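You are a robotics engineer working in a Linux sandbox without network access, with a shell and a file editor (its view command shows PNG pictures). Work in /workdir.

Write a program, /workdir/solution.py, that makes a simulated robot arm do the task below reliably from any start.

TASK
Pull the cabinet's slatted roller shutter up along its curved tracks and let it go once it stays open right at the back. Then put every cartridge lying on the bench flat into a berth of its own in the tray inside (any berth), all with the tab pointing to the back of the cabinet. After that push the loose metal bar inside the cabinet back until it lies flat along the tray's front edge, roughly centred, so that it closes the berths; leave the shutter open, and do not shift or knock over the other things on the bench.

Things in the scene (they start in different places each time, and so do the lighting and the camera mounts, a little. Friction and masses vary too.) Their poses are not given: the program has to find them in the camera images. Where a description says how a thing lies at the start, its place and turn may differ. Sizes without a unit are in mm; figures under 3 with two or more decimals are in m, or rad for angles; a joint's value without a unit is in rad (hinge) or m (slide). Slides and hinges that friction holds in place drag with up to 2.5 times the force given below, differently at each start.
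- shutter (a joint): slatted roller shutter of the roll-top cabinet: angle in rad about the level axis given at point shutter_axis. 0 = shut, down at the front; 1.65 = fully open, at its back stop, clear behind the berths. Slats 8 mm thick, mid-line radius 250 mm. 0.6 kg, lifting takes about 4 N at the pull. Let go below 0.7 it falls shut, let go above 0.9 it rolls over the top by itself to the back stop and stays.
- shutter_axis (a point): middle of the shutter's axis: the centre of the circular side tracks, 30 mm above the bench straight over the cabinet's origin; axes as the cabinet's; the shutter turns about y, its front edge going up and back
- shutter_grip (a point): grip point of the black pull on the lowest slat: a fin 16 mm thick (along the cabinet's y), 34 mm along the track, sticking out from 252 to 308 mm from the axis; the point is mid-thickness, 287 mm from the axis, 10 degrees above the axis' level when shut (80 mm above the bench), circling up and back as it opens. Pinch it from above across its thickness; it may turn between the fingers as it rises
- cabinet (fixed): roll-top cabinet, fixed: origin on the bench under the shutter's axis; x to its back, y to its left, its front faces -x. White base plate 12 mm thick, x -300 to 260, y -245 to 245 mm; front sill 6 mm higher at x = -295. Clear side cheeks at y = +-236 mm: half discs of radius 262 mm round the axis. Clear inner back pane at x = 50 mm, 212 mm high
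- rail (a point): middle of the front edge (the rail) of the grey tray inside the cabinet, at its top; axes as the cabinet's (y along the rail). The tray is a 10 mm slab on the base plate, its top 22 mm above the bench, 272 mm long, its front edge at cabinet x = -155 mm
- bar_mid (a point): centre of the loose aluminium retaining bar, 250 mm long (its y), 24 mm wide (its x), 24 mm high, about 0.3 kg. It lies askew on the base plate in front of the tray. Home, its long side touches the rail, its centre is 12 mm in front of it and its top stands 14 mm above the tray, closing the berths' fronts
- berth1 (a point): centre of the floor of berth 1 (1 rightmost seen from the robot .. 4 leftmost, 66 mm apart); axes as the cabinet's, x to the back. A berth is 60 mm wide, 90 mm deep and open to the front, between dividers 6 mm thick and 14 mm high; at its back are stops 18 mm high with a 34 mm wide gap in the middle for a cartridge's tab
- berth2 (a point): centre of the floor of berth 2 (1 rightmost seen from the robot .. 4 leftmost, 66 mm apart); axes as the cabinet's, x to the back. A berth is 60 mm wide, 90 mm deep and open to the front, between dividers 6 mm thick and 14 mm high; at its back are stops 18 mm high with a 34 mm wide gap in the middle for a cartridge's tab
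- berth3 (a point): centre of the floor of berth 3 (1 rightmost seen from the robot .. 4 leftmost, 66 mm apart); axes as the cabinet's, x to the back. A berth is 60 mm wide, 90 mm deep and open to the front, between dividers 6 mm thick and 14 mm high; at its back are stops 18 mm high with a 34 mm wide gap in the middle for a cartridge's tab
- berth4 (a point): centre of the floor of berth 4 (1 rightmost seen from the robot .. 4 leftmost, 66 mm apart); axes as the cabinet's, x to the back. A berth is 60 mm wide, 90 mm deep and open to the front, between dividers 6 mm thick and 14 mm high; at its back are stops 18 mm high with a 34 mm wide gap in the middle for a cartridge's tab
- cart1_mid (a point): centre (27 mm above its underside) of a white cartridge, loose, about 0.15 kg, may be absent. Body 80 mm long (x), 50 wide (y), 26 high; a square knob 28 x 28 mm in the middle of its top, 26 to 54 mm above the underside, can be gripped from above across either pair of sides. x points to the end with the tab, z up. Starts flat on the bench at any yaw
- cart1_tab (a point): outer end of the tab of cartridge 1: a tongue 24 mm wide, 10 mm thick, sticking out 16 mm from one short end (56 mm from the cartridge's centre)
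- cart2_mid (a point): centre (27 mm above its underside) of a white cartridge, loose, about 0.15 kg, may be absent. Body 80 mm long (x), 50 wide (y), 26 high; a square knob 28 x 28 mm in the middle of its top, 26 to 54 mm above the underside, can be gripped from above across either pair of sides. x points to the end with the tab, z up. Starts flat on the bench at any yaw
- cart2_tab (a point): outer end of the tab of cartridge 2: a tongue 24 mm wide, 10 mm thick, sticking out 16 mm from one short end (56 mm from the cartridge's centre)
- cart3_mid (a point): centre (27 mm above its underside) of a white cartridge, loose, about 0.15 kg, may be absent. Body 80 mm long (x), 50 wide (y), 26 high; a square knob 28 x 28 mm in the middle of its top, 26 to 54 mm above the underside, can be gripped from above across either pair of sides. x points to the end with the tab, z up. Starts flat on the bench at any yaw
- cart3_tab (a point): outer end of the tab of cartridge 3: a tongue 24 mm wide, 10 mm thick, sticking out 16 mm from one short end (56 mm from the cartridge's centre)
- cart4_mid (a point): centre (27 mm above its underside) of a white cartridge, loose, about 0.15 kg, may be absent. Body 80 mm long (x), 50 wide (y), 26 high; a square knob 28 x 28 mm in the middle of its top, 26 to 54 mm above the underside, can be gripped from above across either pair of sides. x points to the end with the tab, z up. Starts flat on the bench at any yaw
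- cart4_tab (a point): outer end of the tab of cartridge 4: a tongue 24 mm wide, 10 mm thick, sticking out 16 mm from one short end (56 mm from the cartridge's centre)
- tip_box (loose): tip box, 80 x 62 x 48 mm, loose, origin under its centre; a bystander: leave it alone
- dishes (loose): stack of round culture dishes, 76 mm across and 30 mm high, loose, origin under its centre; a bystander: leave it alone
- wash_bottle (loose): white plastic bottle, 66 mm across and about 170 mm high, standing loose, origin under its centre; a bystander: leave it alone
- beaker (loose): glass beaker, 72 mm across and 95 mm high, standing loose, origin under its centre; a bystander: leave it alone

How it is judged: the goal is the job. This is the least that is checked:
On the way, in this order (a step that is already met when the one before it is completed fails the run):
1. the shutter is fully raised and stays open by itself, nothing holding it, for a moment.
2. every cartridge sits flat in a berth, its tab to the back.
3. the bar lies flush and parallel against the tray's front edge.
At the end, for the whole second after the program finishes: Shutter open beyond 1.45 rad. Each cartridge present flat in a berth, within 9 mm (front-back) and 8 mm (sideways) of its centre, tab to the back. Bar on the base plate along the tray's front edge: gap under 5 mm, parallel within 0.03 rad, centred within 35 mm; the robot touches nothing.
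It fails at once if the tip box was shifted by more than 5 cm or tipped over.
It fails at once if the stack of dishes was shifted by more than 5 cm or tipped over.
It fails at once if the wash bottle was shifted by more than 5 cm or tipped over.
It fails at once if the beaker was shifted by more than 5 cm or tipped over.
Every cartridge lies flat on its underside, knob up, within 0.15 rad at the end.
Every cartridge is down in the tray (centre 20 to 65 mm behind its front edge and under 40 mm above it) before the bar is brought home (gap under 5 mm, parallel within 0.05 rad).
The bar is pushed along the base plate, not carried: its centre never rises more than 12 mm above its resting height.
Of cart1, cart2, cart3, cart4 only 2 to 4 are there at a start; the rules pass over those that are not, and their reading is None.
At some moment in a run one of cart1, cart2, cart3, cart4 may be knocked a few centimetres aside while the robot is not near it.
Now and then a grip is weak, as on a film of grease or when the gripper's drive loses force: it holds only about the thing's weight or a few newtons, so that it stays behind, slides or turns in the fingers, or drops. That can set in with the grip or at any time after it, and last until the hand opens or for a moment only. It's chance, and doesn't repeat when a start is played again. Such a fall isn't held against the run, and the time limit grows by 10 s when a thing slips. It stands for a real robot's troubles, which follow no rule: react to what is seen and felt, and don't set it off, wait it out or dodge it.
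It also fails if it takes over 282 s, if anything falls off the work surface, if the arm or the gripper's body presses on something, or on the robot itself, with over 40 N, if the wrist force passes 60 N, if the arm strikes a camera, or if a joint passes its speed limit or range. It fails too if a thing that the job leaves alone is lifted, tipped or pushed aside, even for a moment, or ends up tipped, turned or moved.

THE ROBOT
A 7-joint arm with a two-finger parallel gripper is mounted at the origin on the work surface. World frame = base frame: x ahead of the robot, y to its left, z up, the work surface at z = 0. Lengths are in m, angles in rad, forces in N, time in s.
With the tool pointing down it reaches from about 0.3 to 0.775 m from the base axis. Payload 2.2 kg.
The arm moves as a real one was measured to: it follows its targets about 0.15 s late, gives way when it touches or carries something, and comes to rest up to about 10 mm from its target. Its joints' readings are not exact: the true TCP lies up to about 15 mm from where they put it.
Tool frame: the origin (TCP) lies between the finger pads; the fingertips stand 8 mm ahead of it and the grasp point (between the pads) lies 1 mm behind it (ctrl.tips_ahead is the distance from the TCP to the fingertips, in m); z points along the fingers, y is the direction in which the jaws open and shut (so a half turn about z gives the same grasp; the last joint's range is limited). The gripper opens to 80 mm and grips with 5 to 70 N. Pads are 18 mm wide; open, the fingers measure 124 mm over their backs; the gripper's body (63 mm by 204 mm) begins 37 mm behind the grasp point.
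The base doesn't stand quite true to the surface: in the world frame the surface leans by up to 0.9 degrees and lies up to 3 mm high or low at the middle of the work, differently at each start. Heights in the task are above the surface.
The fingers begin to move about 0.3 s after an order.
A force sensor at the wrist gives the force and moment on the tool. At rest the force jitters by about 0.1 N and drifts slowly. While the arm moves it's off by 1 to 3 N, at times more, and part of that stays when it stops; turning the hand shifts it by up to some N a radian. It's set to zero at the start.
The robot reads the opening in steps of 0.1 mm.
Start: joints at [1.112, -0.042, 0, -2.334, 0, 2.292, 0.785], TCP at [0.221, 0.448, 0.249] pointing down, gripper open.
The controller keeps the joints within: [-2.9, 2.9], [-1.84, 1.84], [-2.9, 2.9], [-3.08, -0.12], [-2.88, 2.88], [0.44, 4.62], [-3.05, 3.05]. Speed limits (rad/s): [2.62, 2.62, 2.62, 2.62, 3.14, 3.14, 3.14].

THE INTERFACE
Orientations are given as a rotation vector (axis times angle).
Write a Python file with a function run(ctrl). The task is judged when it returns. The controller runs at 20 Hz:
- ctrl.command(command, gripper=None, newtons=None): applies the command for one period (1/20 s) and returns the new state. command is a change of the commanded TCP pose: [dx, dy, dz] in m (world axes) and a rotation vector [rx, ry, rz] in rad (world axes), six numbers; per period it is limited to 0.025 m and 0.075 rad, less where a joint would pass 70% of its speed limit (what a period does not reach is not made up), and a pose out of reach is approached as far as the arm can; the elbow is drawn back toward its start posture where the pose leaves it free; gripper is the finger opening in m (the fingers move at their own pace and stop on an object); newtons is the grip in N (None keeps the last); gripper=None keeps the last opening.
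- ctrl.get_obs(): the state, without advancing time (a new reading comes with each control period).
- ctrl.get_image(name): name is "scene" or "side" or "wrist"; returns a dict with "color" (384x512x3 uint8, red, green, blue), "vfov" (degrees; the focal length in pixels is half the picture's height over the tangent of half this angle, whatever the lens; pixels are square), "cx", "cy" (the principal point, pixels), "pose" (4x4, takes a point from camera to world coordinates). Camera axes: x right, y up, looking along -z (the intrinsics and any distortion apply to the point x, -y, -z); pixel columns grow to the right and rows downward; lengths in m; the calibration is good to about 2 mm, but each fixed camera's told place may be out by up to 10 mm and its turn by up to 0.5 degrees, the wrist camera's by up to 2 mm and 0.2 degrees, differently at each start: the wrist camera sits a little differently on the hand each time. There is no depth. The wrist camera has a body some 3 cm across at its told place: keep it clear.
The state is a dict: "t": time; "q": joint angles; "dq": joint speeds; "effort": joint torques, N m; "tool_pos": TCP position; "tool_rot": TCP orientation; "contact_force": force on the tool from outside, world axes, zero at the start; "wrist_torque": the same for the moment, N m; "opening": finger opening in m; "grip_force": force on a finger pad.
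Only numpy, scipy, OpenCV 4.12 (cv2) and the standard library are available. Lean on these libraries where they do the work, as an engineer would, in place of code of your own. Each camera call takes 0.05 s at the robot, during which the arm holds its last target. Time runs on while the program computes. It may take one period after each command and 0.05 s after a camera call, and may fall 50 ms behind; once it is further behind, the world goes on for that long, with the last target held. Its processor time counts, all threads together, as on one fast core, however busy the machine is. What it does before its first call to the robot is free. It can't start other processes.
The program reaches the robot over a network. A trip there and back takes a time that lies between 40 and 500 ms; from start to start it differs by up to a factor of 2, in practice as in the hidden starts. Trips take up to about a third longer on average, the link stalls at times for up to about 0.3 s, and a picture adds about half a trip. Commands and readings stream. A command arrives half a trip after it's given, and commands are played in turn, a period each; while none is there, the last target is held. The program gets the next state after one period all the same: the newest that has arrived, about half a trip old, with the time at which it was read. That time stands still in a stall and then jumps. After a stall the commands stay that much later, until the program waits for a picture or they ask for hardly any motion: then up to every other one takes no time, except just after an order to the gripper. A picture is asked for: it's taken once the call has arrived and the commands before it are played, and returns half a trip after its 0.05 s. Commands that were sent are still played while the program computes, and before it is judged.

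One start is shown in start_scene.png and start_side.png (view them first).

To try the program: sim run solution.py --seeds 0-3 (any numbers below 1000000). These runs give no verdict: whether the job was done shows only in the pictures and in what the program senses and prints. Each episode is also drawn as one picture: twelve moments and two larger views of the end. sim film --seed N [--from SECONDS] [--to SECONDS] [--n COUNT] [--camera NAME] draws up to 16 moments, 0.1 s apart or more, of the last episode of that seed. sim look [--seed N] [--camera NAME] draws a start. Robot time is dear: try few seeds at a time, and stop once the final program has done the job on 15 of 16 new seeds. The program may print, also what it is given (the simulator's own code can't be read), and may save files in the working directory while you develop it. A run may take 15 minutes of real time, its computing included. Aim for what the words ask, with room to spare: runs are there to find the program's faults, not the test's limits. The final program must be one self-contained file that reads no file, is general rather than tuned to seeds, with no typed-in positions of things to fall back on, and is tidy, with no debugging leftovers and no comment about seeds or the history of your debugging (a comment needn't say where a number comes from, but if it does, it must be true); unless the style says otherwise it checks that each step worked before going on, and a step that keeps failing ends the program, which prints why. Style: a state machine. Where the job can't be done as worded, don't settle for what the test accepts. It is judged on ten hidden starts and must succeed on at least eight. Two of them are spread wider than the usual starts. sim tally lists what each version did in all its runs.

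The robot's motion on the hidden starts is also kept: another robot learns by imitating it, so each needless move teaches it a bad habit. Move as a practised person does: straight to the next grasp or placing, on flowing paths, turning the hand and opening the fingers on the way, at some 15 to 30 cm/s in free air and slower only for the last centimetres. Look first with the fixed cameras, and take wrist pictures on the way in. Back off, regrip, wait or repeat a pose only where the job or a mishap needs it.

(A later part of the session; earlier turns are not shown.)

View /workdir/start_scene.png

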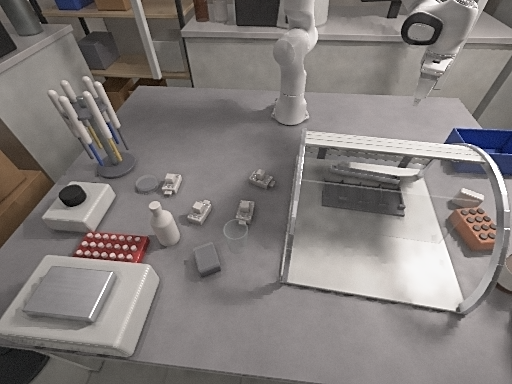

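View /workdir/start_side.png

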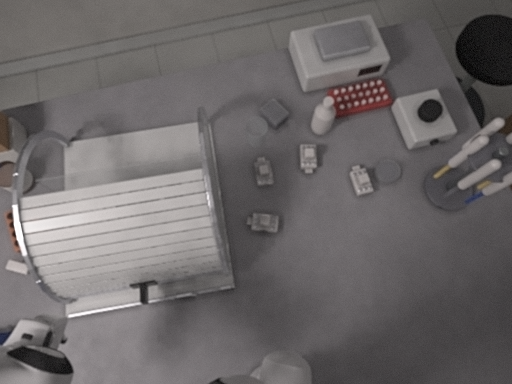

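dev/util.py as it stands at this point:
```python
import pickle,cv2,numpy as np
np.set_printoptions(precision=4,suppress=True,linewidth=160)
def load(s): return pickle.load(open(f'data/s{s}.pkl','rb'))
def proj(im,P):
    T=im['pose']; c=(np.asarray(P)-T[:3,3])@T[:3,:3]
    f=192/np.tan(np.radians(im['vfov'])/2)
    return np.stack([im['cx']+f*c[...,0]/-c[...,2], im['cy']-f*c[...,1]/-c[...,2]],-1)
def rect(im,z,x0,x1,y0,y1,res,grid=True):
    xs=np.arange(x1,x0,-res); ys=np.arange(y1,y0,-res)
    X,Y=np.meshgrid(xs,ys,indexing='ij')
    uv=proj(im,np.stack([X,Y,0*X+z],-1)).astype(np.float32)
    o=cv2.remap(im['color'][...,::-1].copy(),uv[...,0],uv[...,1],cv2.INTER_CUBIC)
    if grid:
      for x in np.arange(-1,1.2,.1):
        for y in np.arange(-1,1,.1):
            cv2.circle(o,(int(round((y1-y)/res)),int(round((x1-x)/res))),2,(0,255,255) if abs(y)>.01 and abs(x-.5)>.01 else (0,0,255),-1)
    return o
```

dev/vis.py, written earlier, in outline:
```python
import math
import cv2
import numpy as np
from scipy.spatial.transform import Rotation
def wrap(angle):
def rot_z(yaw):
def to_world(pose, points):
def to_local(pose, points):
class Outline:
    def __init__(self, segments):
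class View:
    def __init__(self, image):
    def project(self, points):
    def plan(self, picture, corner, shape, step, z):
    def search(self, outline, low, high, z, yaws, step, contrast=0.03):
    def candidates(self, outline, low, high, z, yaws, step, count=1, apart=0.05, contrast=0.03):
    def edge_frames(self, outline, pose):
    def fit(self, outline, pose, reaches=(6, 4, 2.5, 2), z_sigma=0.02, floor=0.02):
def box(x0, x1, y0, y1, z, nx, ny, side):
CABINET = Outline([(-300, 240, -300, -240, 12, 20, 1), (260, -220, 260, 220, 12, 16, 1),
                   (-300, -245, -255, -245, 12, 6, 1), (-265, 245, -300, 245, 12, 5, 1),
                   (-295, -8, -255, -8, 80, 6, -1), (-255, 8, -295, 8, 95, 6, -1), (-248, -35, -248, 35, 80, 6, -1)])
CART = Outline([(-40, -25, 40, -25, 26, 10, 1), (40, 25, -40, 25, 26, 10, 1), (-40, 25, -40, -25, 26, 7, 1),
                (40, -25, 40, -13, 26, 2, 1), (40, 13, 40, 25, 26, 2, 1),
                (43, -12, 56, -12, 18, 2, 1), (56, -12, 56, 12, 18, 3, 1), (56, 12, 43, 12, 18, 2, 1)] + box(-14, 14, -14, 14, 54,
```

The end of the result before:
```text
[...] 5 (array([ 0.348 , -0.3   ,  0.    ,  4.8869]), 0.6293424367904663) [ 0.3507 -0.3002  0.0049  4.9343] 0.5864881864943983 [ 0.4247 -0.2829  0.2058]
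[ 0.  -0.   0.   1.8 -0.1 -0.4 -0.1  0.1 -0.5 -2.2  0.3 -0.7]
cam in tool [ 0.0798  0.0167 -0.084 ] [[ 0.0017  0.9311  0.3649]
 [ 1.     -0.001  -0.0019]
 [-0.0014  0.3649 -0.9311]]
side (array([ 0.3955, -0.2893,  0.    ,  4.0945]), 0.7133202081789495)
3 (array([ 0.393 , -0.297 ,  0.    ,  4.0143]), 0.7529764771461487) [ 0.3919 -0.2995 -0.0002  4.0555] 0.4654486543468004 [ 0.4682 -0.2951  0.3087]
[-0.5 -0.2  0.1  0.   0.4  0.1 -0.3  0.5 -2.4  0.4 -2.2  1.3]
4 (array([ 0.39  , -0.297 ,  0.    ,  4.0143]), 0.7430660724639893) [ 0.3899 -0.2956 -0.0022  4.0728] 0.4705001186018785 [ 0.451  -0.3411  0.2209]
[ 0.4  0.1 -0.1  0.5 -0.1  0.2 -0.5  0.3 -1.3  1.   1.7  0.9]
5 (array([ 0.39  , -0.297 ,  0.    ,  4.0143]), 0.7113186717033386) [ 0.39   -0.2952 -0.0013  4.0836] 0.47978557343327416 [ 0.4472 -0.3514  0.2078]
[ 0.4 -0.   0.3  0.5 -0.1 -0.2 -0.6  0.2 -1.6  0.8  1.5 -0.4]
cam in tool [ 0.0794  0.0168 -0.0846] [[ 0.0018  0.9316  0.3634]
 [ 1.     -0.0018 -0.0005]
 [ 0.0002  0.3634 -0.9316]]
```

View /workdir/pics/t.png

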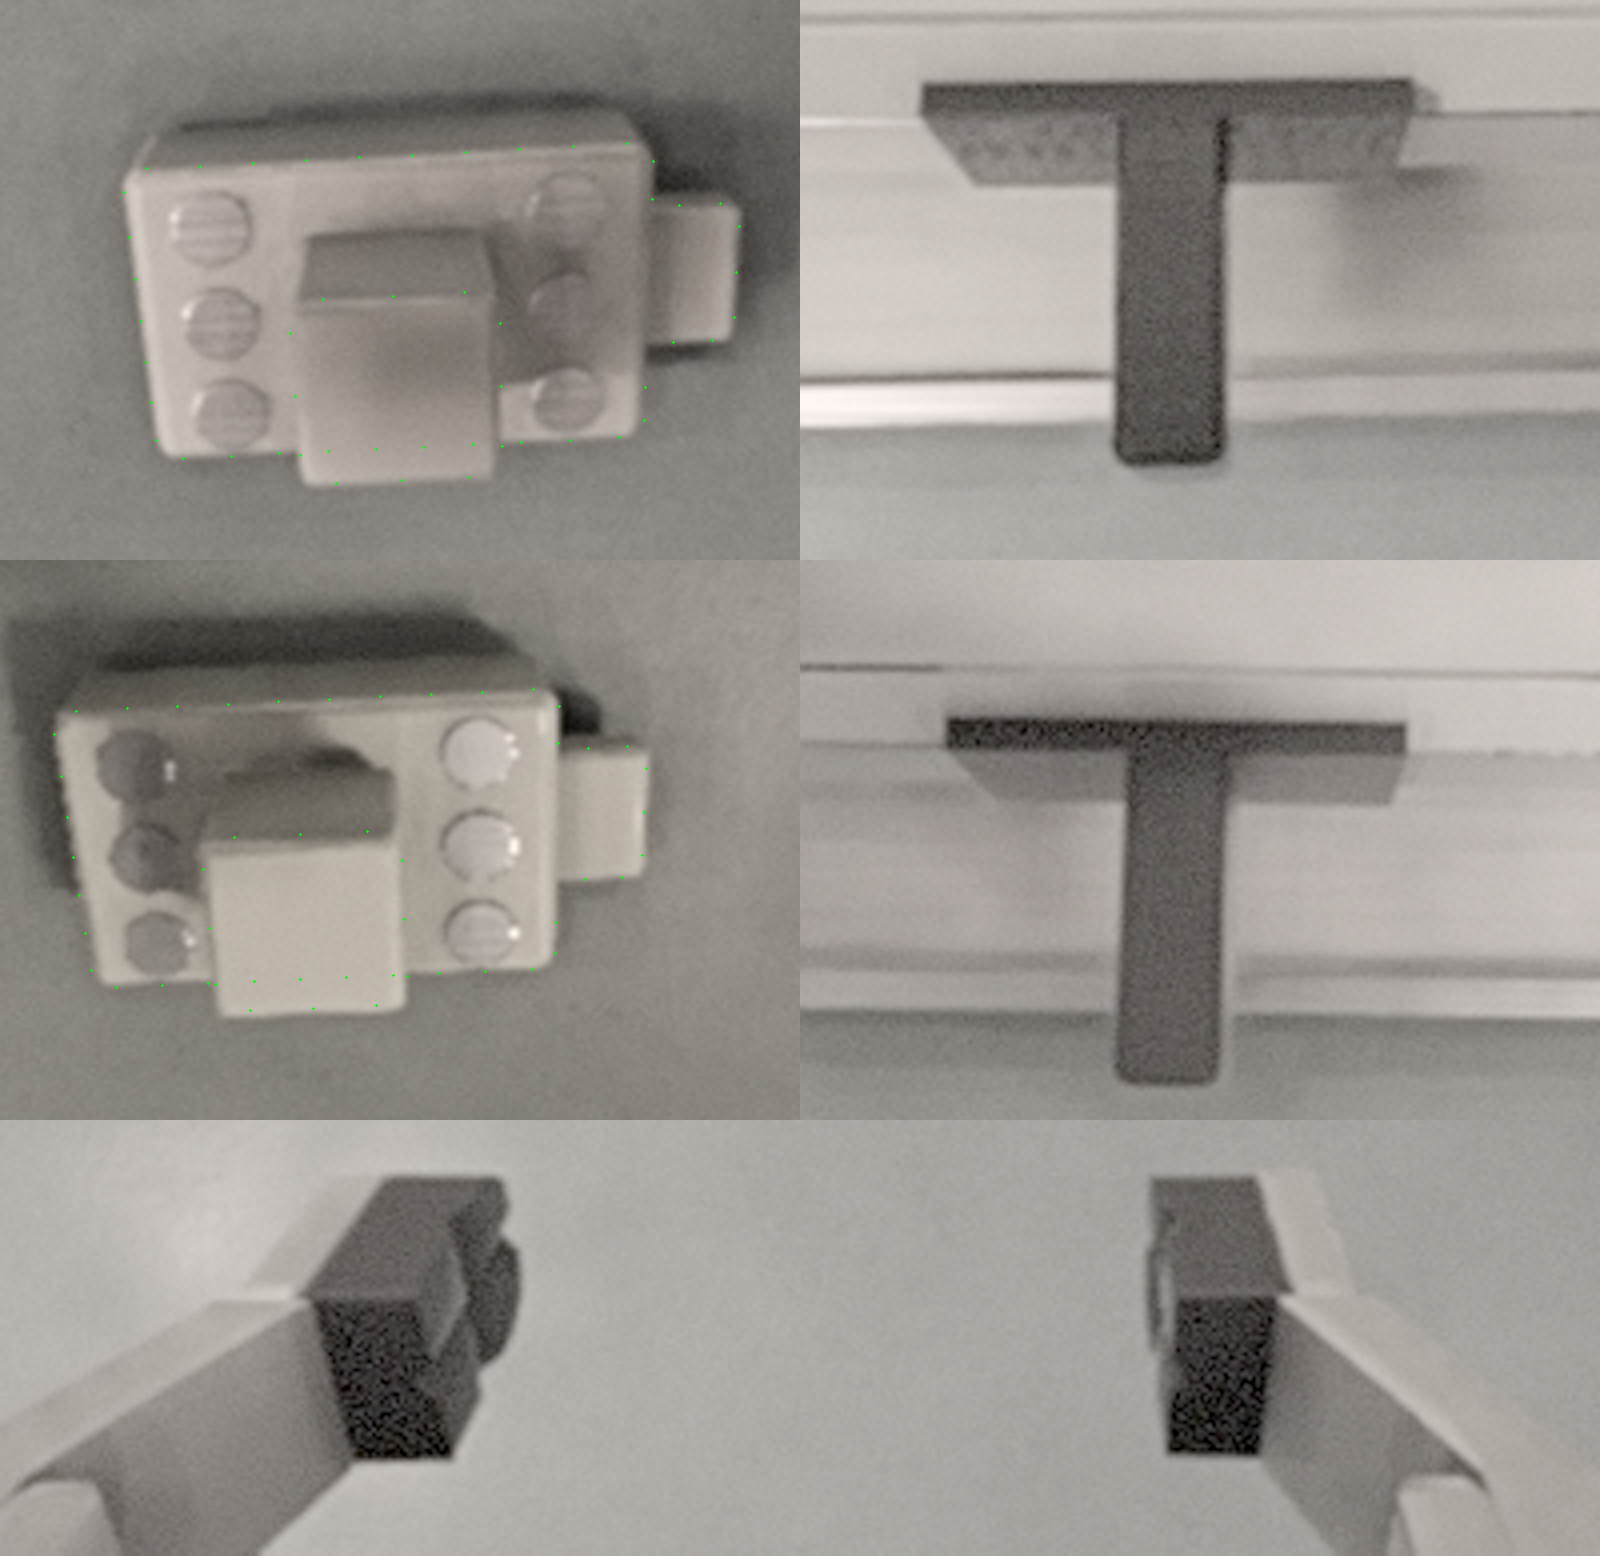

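```bash
cd /workdir; cat >> dev/util.py <<'E'
def fk(q):
    DH=[(0,.333,0),(0,0,-1),(0,.316,1),(.0825,0,1),(-.0825,.384,-1),(0,0,1),(.088,0,1)]
    T=np.eye(4); out=[]
    for (a,d,al),t in zip(DH,q):
        ca,sa=np.cos(al*np.pi/2),np.sin(al*np.pi/2); c,s=np.cos(t),np.sin(t)
        T=T@np.array([[c,-s,0,a],[s*ca,c*ca,-sa,-d*sa],[s*sa,c*sa,ca,d*ca],[0,0,0,1]]); out.append(T)
    return out
E
cat > dev/t4.py <<'E'
from util import *
from vis import *
L=pickle.load(open('data/r0.pkl','rb'))['log']
for c,_,_,o in L[:130:6]:
    T=fk(o['q']); print(np.round(o['q'],2),np.round(o['dq'],1),(o['tool_pos']-T[6][:3,3])@T[6][:3,:3],np.round(T[4][:3,1],2))
def disc(n): return cv2.getStructuringElement(cv2.MORPH_ELLIPSE,(n,n))
ims=[]
for s in (0,4,6,14,16,20):
    d=load(s); V=[View(d['side']),View(d['scene'])]
    cs=[p for p,sc in V[0].candidates(CART,(0.15,-0.75),(0.85,0.1),0,np.arange(36)*np.pi/18,0.003,4) if sc>.68]
    M=[]
    for v in V:
        g=cv2.GaussianBlur(v.grey,(0,0),.8); m=np.uint8(np.hypot(cv2.Sobel(g,-1,1,0),cv2.Sobel(g,-1,0,1))/8>.035)
        for p in cs:
            pts=[[x,y,z] for x in(-.06,.07) for y in (-.045,.045) for z in (0,.04)]
            cv2.fillConvexPoly(m,cv2.convexHull(v.project(to_world(p,pts)).astype(np.int32)),0)
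        M.append(cv2.morphologyEx(cv2.morphologyEx(m,cv2.MORPH_CLOSE,disc(19)),cv2.MORPH_OPEN,disc(7)))
    H=np.zeros((77,102))
    for z in np.arange(.02,.33,.02):
        a=np.uint8((V[0].plan(np.float32(M[0]),(.15,-.85),H.shape,.01,z)>.5)&(V[1].plan(np.float32(M[1]),(.15,-.85),H.shape,.01,z)>.5))
        H[(a>0)&(cv2.dilate(H,disc(3))>z-.03)]=z
    h=cv2.applyColorMap(cv2.resize(np.uint8(H[::-1,::-1]*255/.32),(512,384),interpolation=0),cv2.COLORMAP_JET)
    ims.append(np.hstack([np.uint8(v.color[...,::-1]*(1-m[...,None]*np.array([.4,0,.4]))) for v,m in zip(V,M)]+[h]))
cv2.imwrite('pics/t.png',cv2.resize(np.vstack(ims),None,fx=.85,fy=.85))
E
python3 dev/t4.py
```

View /workdir/pics/t.png

View /workdir/pics/film_25_0.png

```text
[ 1.11 -0.04  0.   -2.34  0.    2.29  0.79] [-0.  0.  0.  0.  0. -0. -0.] [-0.     -0.      0.2112] [-0.9   0.44 -0.  ]
[ 1.11 -0.04 -0.   -2.34 -0.    2.29  0.79] [-0. -0. -0. -0. -0. -0.  0.] [-0.     -0.      0.2112] [-0.9   0.44  0.  ]
[ 1.08 -0.06 -0.03 -2.41 -0.    2.35  0.82] [-0.2 -0.2 -0.1 -0.4  0.   0.4  0.2] [-0.     -0.      0.2112] [-0.87  0.5   0.  ]
[ 0.99 -0.14 -0.08 -2.58 -0.04  2.52  0.95] [-0.4 -0.3 -0.2 -0.7 -0.3  0.7  0.6] [-0.     -0.      0.2112] [-0.81  0.58 -0.02]
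[ 0.8  -0.2  -0.1  -2.76 -0.22  2.75  1.21] [-0.8 -0.1  0.  -0.5 -0.9  0.8  1.1] [-0.     -0.      0.2112] [-0.77  0.62 -0.1 ]
[ 0.45 -0.2   0.   -2.85 -0.62  2.93  1.65] [-1.4  0.1  0.6 -0.1 -1.7  0.4  1.8] [-0.     -0.      0.2112] [-0.82  0.51 -0.27]
[ 0.07 -0.12  0.18 -2.8  -1.22  2.99  2.3 ] [-0.   0.1  0.   0.  -0.1  0.   0.2] [-0.     -0.      0.2112] [-0.9   0.11 -0.43]
[ 0.07 -0.12  0.18 -2.79 -1.23  2.99  2.31] [-0. -0. -0.  0. -0. -0.  0.] [-0.     -0.      0.2112] [-0.9   0.11 -0.43]
[ 0.07 -0.12  0.18 -2.79 -1.23  2.99  2.31] [ 0.  0. -0. -0. -0. -0.  0.] [-0.     -0.      0.2112] [-0.9   0.11 -0.43]
[ 0.07 -0.12  0.17 -2.8  -1.15  2.99  2.24] [ 0.1 -0.1 -0.3 -0.1  1.3 -0.  -1.4] [-0.     -0.      0.2112] [-0.89  0.19 -0.42]
[ 0.26 -0.24 -0.09 -2.86 -0.61  2.9   1.64] [ 0.8 -0.9 -1.2 -0.1  1.5 -1.1 -1.9] [-0.     -0.      0.2112] [-0.63  0.73 -0.27]
[ 0.36 -0.53 -0.34 -2.84 -0.39  2.49  1.24] [-0.  -0.8 -0.5  0.2  0.3 -1.4 -0.9] [-0.     -0.      0.2112] [-0.33  0.94 -0.12]
[ 0.34 -0.64 -0.42 -2.75 -0.33  2.21  1.06] [-0.2 -0.1 -0.   0.3  0.2 -0.6 -0.4] [-0.     -0.      0.2112] [-0.18  0.98 -0.04]
[ 0.29 -0.64 -0.41 -2.73 -0.3   2.15  0.98] [-0.2  0.1 -0.  -0.  -0.  -0.  -0.3] [-0.     -0.      0.2112] [-0.11  0.99 -0.02]
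[ 0.16 -0.59 -0.45 -2.73 -0.3   2.17  0.82] [-0.5  0.3 -0.3  0.  -0.   0.3 -0.8] [-0.     -0.      0.2112] [ 0.05  1.   -0.  ]
[ 0.05 -0.45 -0.58 -2.69 -0.3   2.29  0.56] [-0.3  0.6 -0.4  0.2  0.   0.4 -0.8] [-0.     -0.      0.2112] [0.28 0.96 0.01]
[-0.03 -0.19 -0.66 -2.56 -0.18  2.41  0.25] [-0.   0.2  0.   0.1  0.1  0.  -0.1] [-0.     -0.      0.2112] [ 0.52  0.85 -0.  ]
[-0.04 -0.18 -0.65 -2.56 -0.16  2.41  0.22] [-0.1  0.1  0.1 -0.1  0.2  0.2 -0.3] [-0.     -0.      0.2112] [ 0.53  0.85 -0.  ]
[-0.11  0.09 -0.56 -2.6   0.09  2.67 -0.12] [-0.1  0.3  0.2  0.1  0.2  0.2 -0.2] [-0.     -0.      0.2112] [ 0.68  0.73 -0.  ]
[-0.13  0.1  -0.53 -2.59  0.1   2.67 -0.14] [-0.1 -0.   0.1  0.   0.   0.  -0. ] [-0.     -0.      0.2112] [ 0.68  0.73 -0.01]
[-0.22  0.1  -0.45 -2.59  0.1   2.67 -0.14] [-0.1 -0.   0.1  0.  -0.   0.   0. ] [-0.     -0.      0.2112] [0.69 0.73 0.  ]
[-0.24  0.1  -0.43 -2.59  0.1   2.67 -0.14] [-0.1 -0.   0.1  0.   0.  -0.   0. ] [-0.     -0.      0.2112] [0.69 0.73 0.  ]
```

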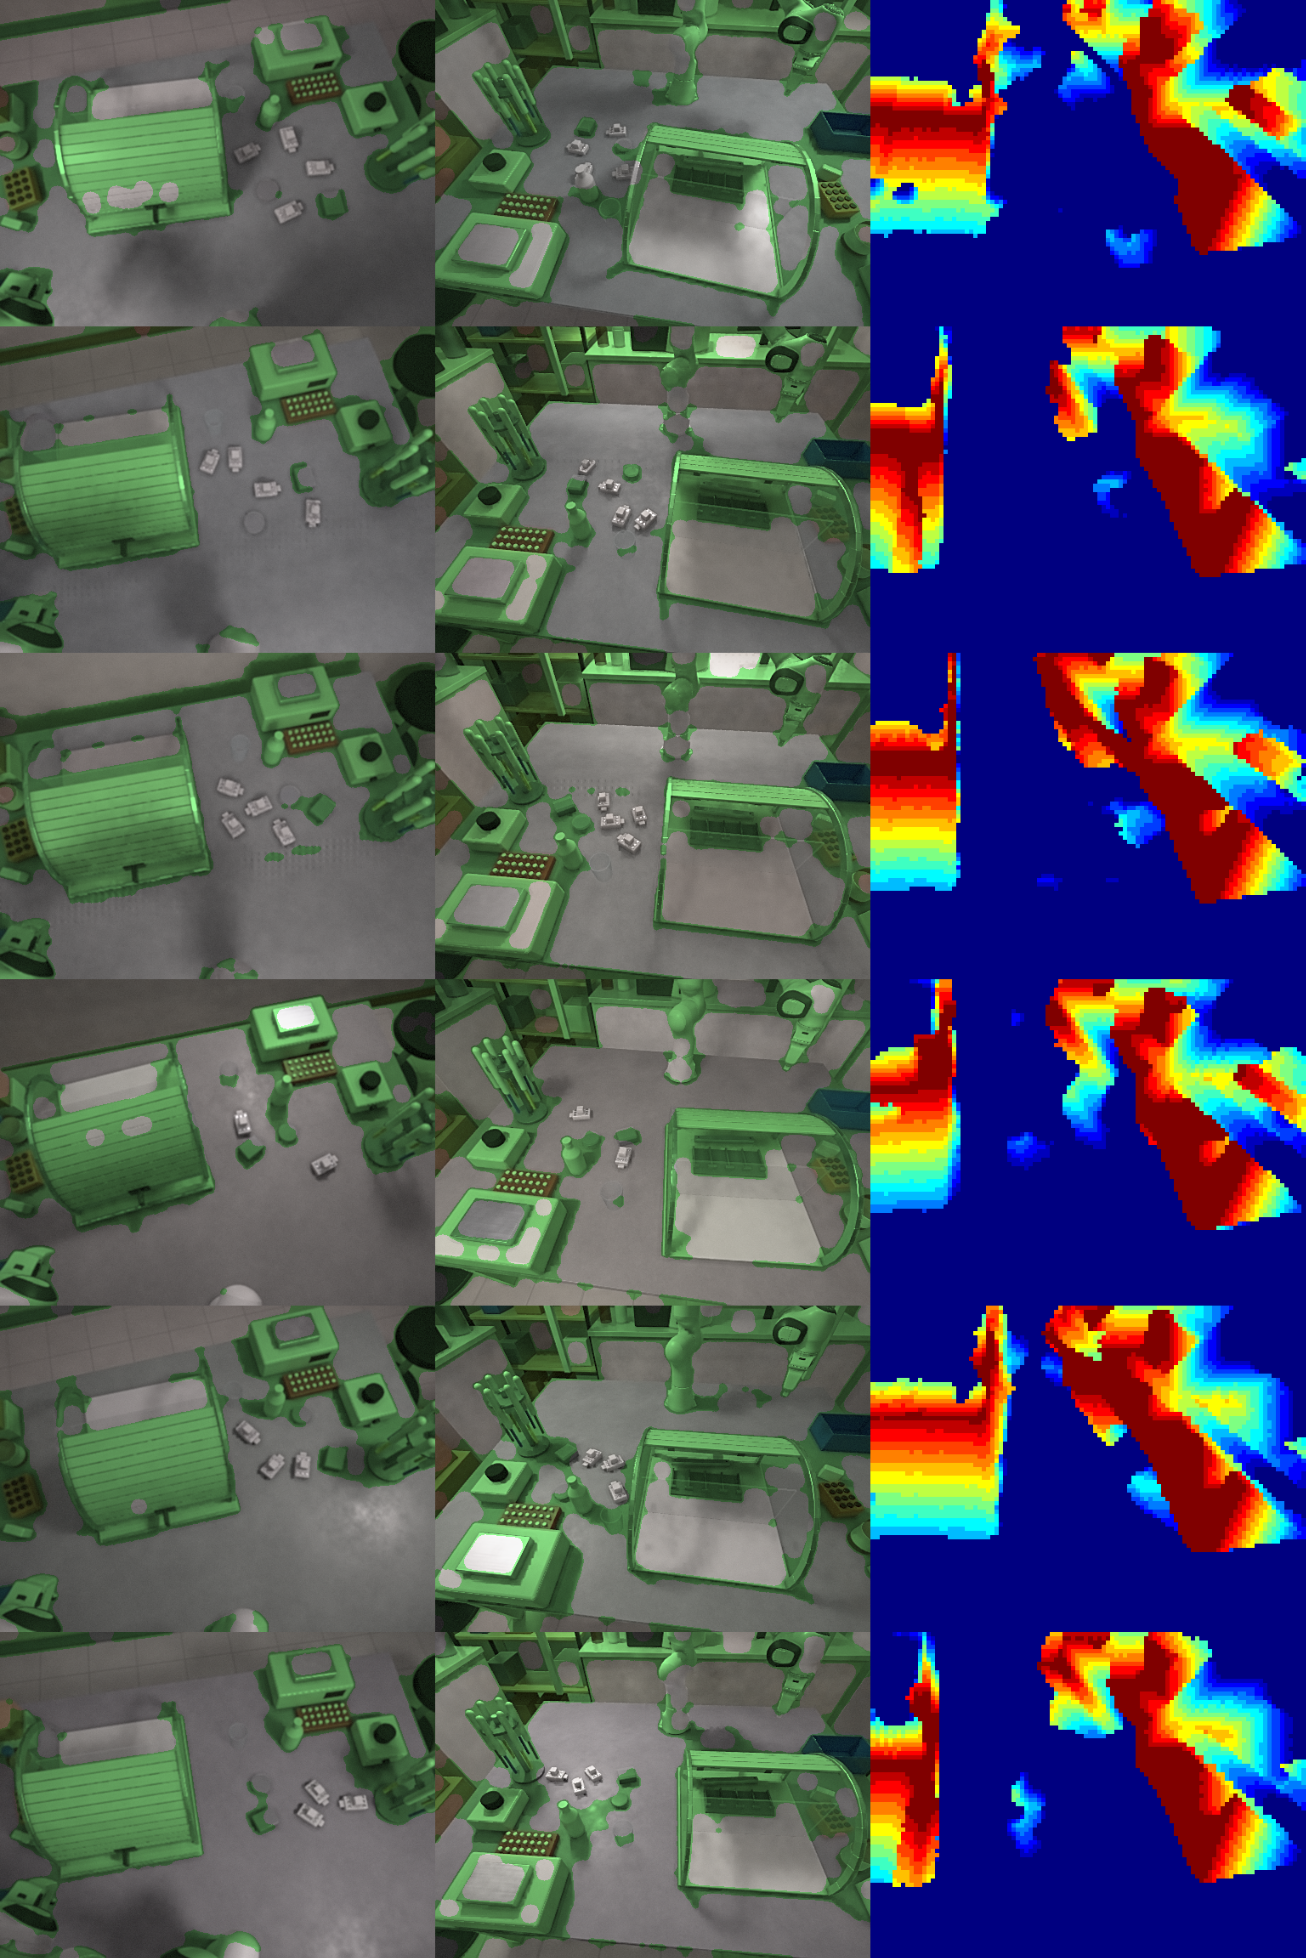

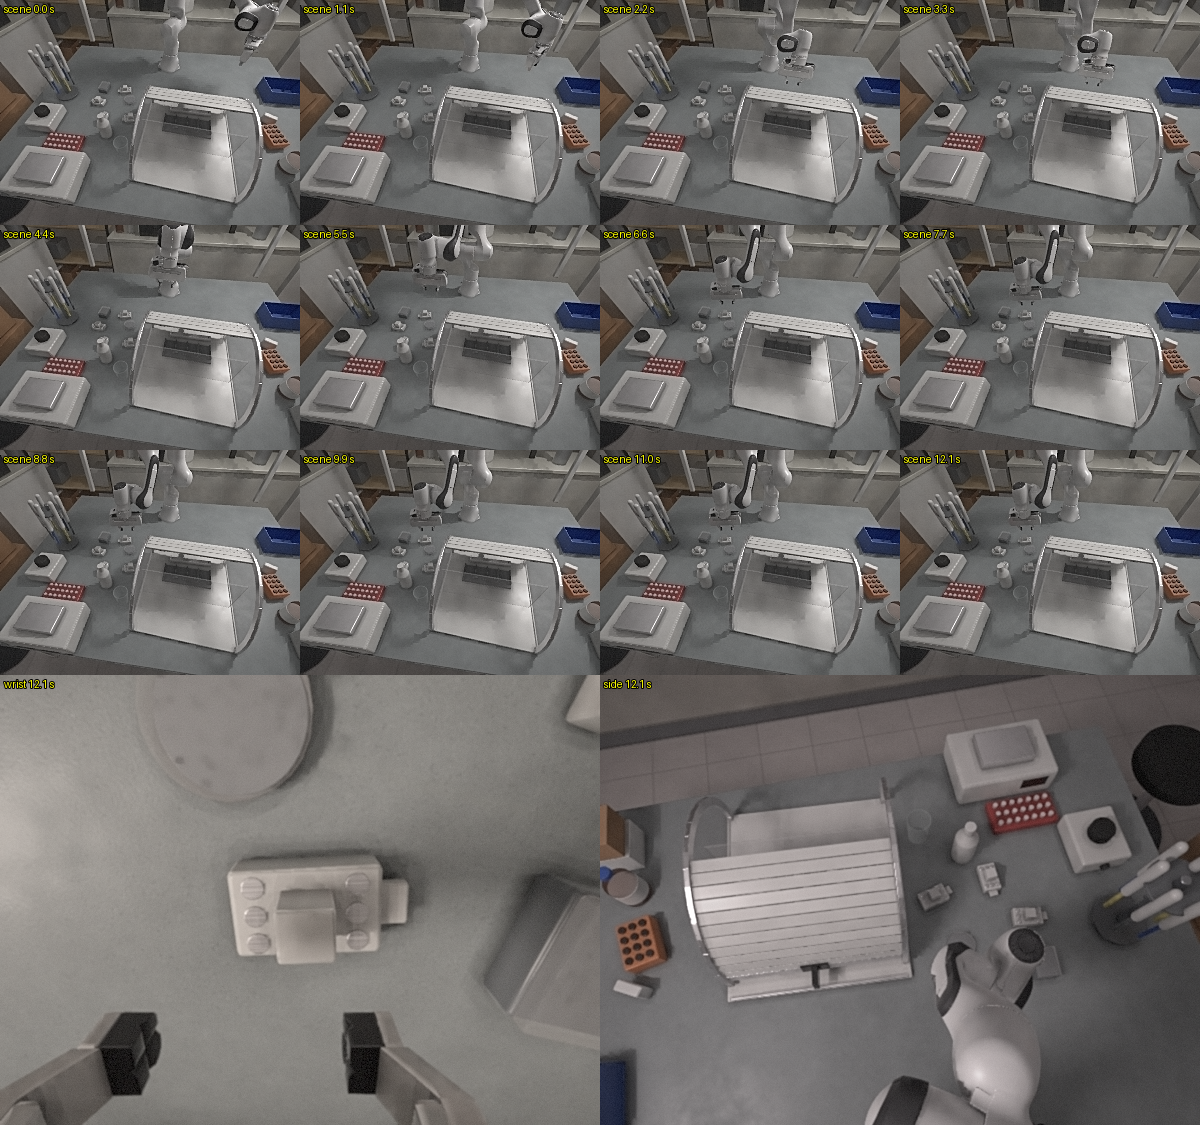

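```bash
cd /workdir; cat > dev/t5.py <<'E'
from util import *
from vis import *
import time
def arc(r,z,n,side,a0=0,a1=2*np.pi):
    a=np.linspace(a0,a1,n+1); r=r/np.cos((a1-a0)/n/2)
    return [(r*np.cos(p),r*np.sin(p),r*np.cos(q),r*np.sin(q),z,1,side) for p,q in zip(a,a[1:])]
BEAKER=Outline(arc(38.5,95,20,1)+arc(32.5,95,20,-1))
BOTTLE=Outline([(-s,-33*s,s,-33*s,z,1,1) for z in (20,40,60,80,100) for s in (1,-1)]+arc(14,170,8,1)+arc(33,2,6,0,np.pi/2,1.5*np.pi))
ims=[]; U=[]
for s in range(24):
    d=load(s); V=[View(d['side']),View(d['scene'])]; t=time.time()
    lo,hi=np.array([.2,-.7]),np.array([.9,.1]); st=.003; im=[v.color[...,::-1].copy() for v in V]; txt=''
    for O,con in ((BEAKER,.01),(BOTTLE,.03)):
        S=[]
        for v in V:
            b=np.arctan2(*((lo+hi)/2-v.eye[:2])[::-1])
            S.append(v.search(O,lo,hi,0,[0] if O is BEAKER else b+np.arange(-.6,.61,.3),st,con).max(0))
        D=[cv2.dilate(x,cv2.getStructuringElement(2,(9,9))) for x in S]
        T=cv2.GaussianBlur(D[0]+D[1],(0,0),1); i,j=np.unravel_index(T.argmax(),T.shape); p=np.r_[lo+st*np.array([i,j]),0,0]; m=T.max()
        cv2.circle(T,(int(j),int(i)),15,-1,-1); txt+=' %s %.2f(%.2f %.2f) 2nd %.2f |'%(p[:2],m,D[0][i,j],D[1][i,j],T.max())
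        for v,x in zip(V,im): p[3]=np.arctan2(*(p[:2]-v.eye[:2])[::-1]); draw(v,O,p,x)
    print(s,txt,'%.2f'%(time.time()-t))
    ims.append(np.hstack([im[0][70:200,240:390],im[1][160:290,120:270]]))
    v=V[0]; c=v.candidates(CABINET,(0.45,-0.45),(0.95,0.5),0,np.arange(-.45,.451,.025),0.005)
    if c[0][1]>.7:
        p,q=v.fit(CABINET,c[0][0],(3,2,2),.02)
        A,Y=np.meshgrid(np.radians(np.arange(110,-10,-.25)),np.arange(.3,-.3,-.001),indexing='ij')
        uv=v.project(to_world(p,np.stack([-.254*np.cos(A),Y,.03+.254*np.sin(A)],-1))).astype(np.float32)
        U.append(cv2.remap(v.grey,uv[...,0],uv[...,1],2)); print('   cab',p,q)
cv2.imwrite('pics/t.png',cv2.resize(np.vstack([np.hstack(ims[i:i+3]) for i in range(0,24,3)]),None,fx=1.6,fy=1.6,interpolation=2))
U=np.mean(U,0); pr=U[:,350:480].mean(1)
from scipy.signal import find_peaks
print('seams',110-.25*find_peaks(-pr,prominence=.01)[0],'top',110-.25*np.diff(pr)[:100].argmax())
cv2.imwrite('pics/t2.png',cv2.resize(cv2.normalize(U,None,0,255,32).astype(np.uint8),None,fx=2,fy=2))
E
python3 dev/t5.py
```

View /workdir/pics/t.png

View /workdir/pics/t2.png

```text
0  [ 0.788 -0.202] 0.75(0.28 0.48) 2nd 0.46 | [ 0.698 -0.322] 1.56(0.89 0.67) 2nd 0.80 | 0.05
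   cab [ 0.6959  0.127  -0.0087 -0.0802] 0.5985874659578084
1  [ 0.812 -0.208] 0.48(0.18 0.32) 2nd 0.44 | [ 0.737 -0.325] 1.54(0.88 0.67) 2nd 0.88 | 0.04
   cab [ 0.6616  0.2435 -0.0134  0.0712] 0.5676166198728341
2  [ 0.809 -0.211] 0.56(0.31 0.26) 2nd 0.48 | [ 0.722 -0.337] 1.73(0.86 0.87) 2nd 0.94 | 0.04
   cab [ 0.6382  0.2443  0.0023 -0.0628] 0.6057307779149328
3  [ 0.758 -0.16 ] 0.62(0.31 0.30) 2nd 0.49 | [ 0.749 -0.355] 1.61(0.74 0.87) 2nd 0.82 | 0.04
   cab [0.6925 0.1946 0.0009 0.0106] 0.5963693873540298
4  [ 0.416 -0.625] 0.51(0.31 0.20) 2nd 0.49 | [ 0.728 -0.328] 1.34(0.87 0.47) 2nd 0.87 | 0.04
   cab [ 0.6791  0.2398 -0.0115 -0.067 ] 0.6385127515955558
5  [ 0.779 -0.193] 0.62(0.28 0.34) 2nd 0.43 | [ 0.725 -0.346] 1.65(0.87 0.78) 2nd 0.89 | 0.04
   cab [ 0.6258  0.2327  0.0016 -0.0347] 0.6412358375906543
6  [ 0.797 -0.235] 0.51(0.17 0.34) 2nd 0.49 | [ 0.761 -0.358] 1.50(0.89 0.61) 2nd 0.90 | 0.04
   cab [ 0.6881  0.2098  0.0017 -0.0241] 0.6523962659514936
7  [ 0.383 -0.688] 0.46(0.26 0.23) 2nd 0.45 | [ 0.707 -0.367] 1.55(0.64 0.91) 2nd 0.76 | 0.04
   cab [ 0.6098  0.261   0.0044 -0.0407] 0.6087551211418809
8  [ 0.425 -0.688] 0.46(0.25 0.22) 2nd 0.44 | [ 0.68  -0.403] 1.27(0.80 0.48) 2nd 0.86 | 0.04
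   cab [ 0.6771  0.2598 -0.0089  0.0456] 0.687316247585739
9  [ 0.779 -0.172] 0.59(0.28 0.32) 2nd 0.46 | [ 0.746 -0.355] 1.60(0.88 0.72) 2nd 0.85 | 0.04
10  [ 0.803 -0.214] 0.50(0.17 0.33) 2nd 0.44 | [ 0.692 -0.385] 1.52(0.86 0.66) 2nd 0.79 | 0.04
   cab [ 0.618   0.2488 -0.0029 -0.0565] 0.6743627490727878
11  [0.359 0.068] 0.49(0.20 0.28) 2nd 0.47 | [ 0.71  -0.367] 1.29(0.82 0.48) 2nd 0.90 | 0.05
   cab [ 0.6006  0.2625 -0.0012 -0.0691] 0.763994088369512
12  [ 0.794 -0.166] 0.56(0.31 0.24) 2nd 0.47 | [ 0.728 -0.331] 1.11(0.56 0.55) 2nd 0.90 | 0.04
   cab [ 0.6919  0.1538  0.0005 -0.0388] 0.7560115463854822
13  [ 0.749 -0.187] 0.54(0.24 0.30) 2nd 0.44 | [ 0.764 -0.322] 1.62(0.85 0.77) 2nd 0.94 | 0.06
   cab [ 0.7058  0.2408 -0.0108 -0.0341] 0.6870651185543079
14  [ 0.827 -0.196] 0.46(0.16 0.30) 2nd 0.43 | [ 0.701 -0.37 ] 1.23(0.46 0.76) 2nd 0.76 | 0.06
   cab [ 0.7041  0.2117 -0.0041  0.0651] 0.6615673540927332
15  [ 0.422 -0.619] 0.51(0.26 0.25) 2nd 0.45 | [ 0.695 -0.355] 1.24(0.54 0.70) 2nd 0.92 | 0.06
   cab [ 0.6822  0.1723 -0.0069 -0.0774] 0.7127412998929872
16  [ 0.806 -0.214] 0.49(0.28 0.26) 2nd 0.48 | [ 0.734 -0.352] 1.18(0.66 0.53) 2nd 0.86 | 0.06
   cab [ 0.6955  0.1047  0.0009 -0.0167] 0.7331041948838101
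17  [ 0.752 -0.169] 0.59(0.31 0.28) 2nd 0.47 | [ 0.743 -0.367] 1.55(0.85 0.70) 2nd 0.89 | 0.06
   cab [ 0.6328  0.2484  0.004  -0.0203] 0.6784762150514816
18  [ 0.671 -0.7  ] 0.51(0.30 0.22) 2nd 0.49 | [ 0.749 -0.301] 1.56(0.90 0.66) 2nd 0.85 | 0.06
   cab [ 0.6436  0.2192  0.0076 -0.0699] 0.5812787528167833
19  [ 0.782 -0.154] 0.54(0.28 0.29) 2nd 0.53 | [ 0.692 -0.373] 1.21(0.67 0.55) 2nd 0.84 | 0.06
   cab [ 0.6927  0.1898  0.0029 -0.0668] 0.7354161048461746
20  [ 0.752 -0.181] 0.55(0.32 0.23) 2nd 0.49 | [ 0.722 -0.382] 1.33(0.84 0.50) 2nd 0.93 | 0.06
   cab [ 0.6496  0.2618 -0.0034  0.0112] 0.6709547618689078
21  [ 0.419 -0.025] 0.44(0.17 0.26) 2nd 0.42 | [ 0.719 -0.349] 1.37(0.59 0.79) 2nd 0.76 | 0.05
22  [ 0.812 -0.229] 0.48(0.29 0.20) 2nd 0.46 | [ 0.698 -0.346] 1.65(0.77 0.88) 2nd 0.88 | 0.05
   cab [ 0.6488  0.2696 -0.0065  0.0235] 0.5939407264426174
23  [ 0.374 -0.655] 0.47(0.24 0.23) 2nd 0.43 | [ 0.692 -0.352] 1.37(0.55 0.82) 2nd 0.81 | 0.04
   cab [ 0.5873  0.264  -0.0073 -0.0531] 0.7421673399165809
seams [87.75 78.5  71.75 65.   58.   51.25 44.5  37.75 31.   24.   17.25  8.  ] top 85.25
```

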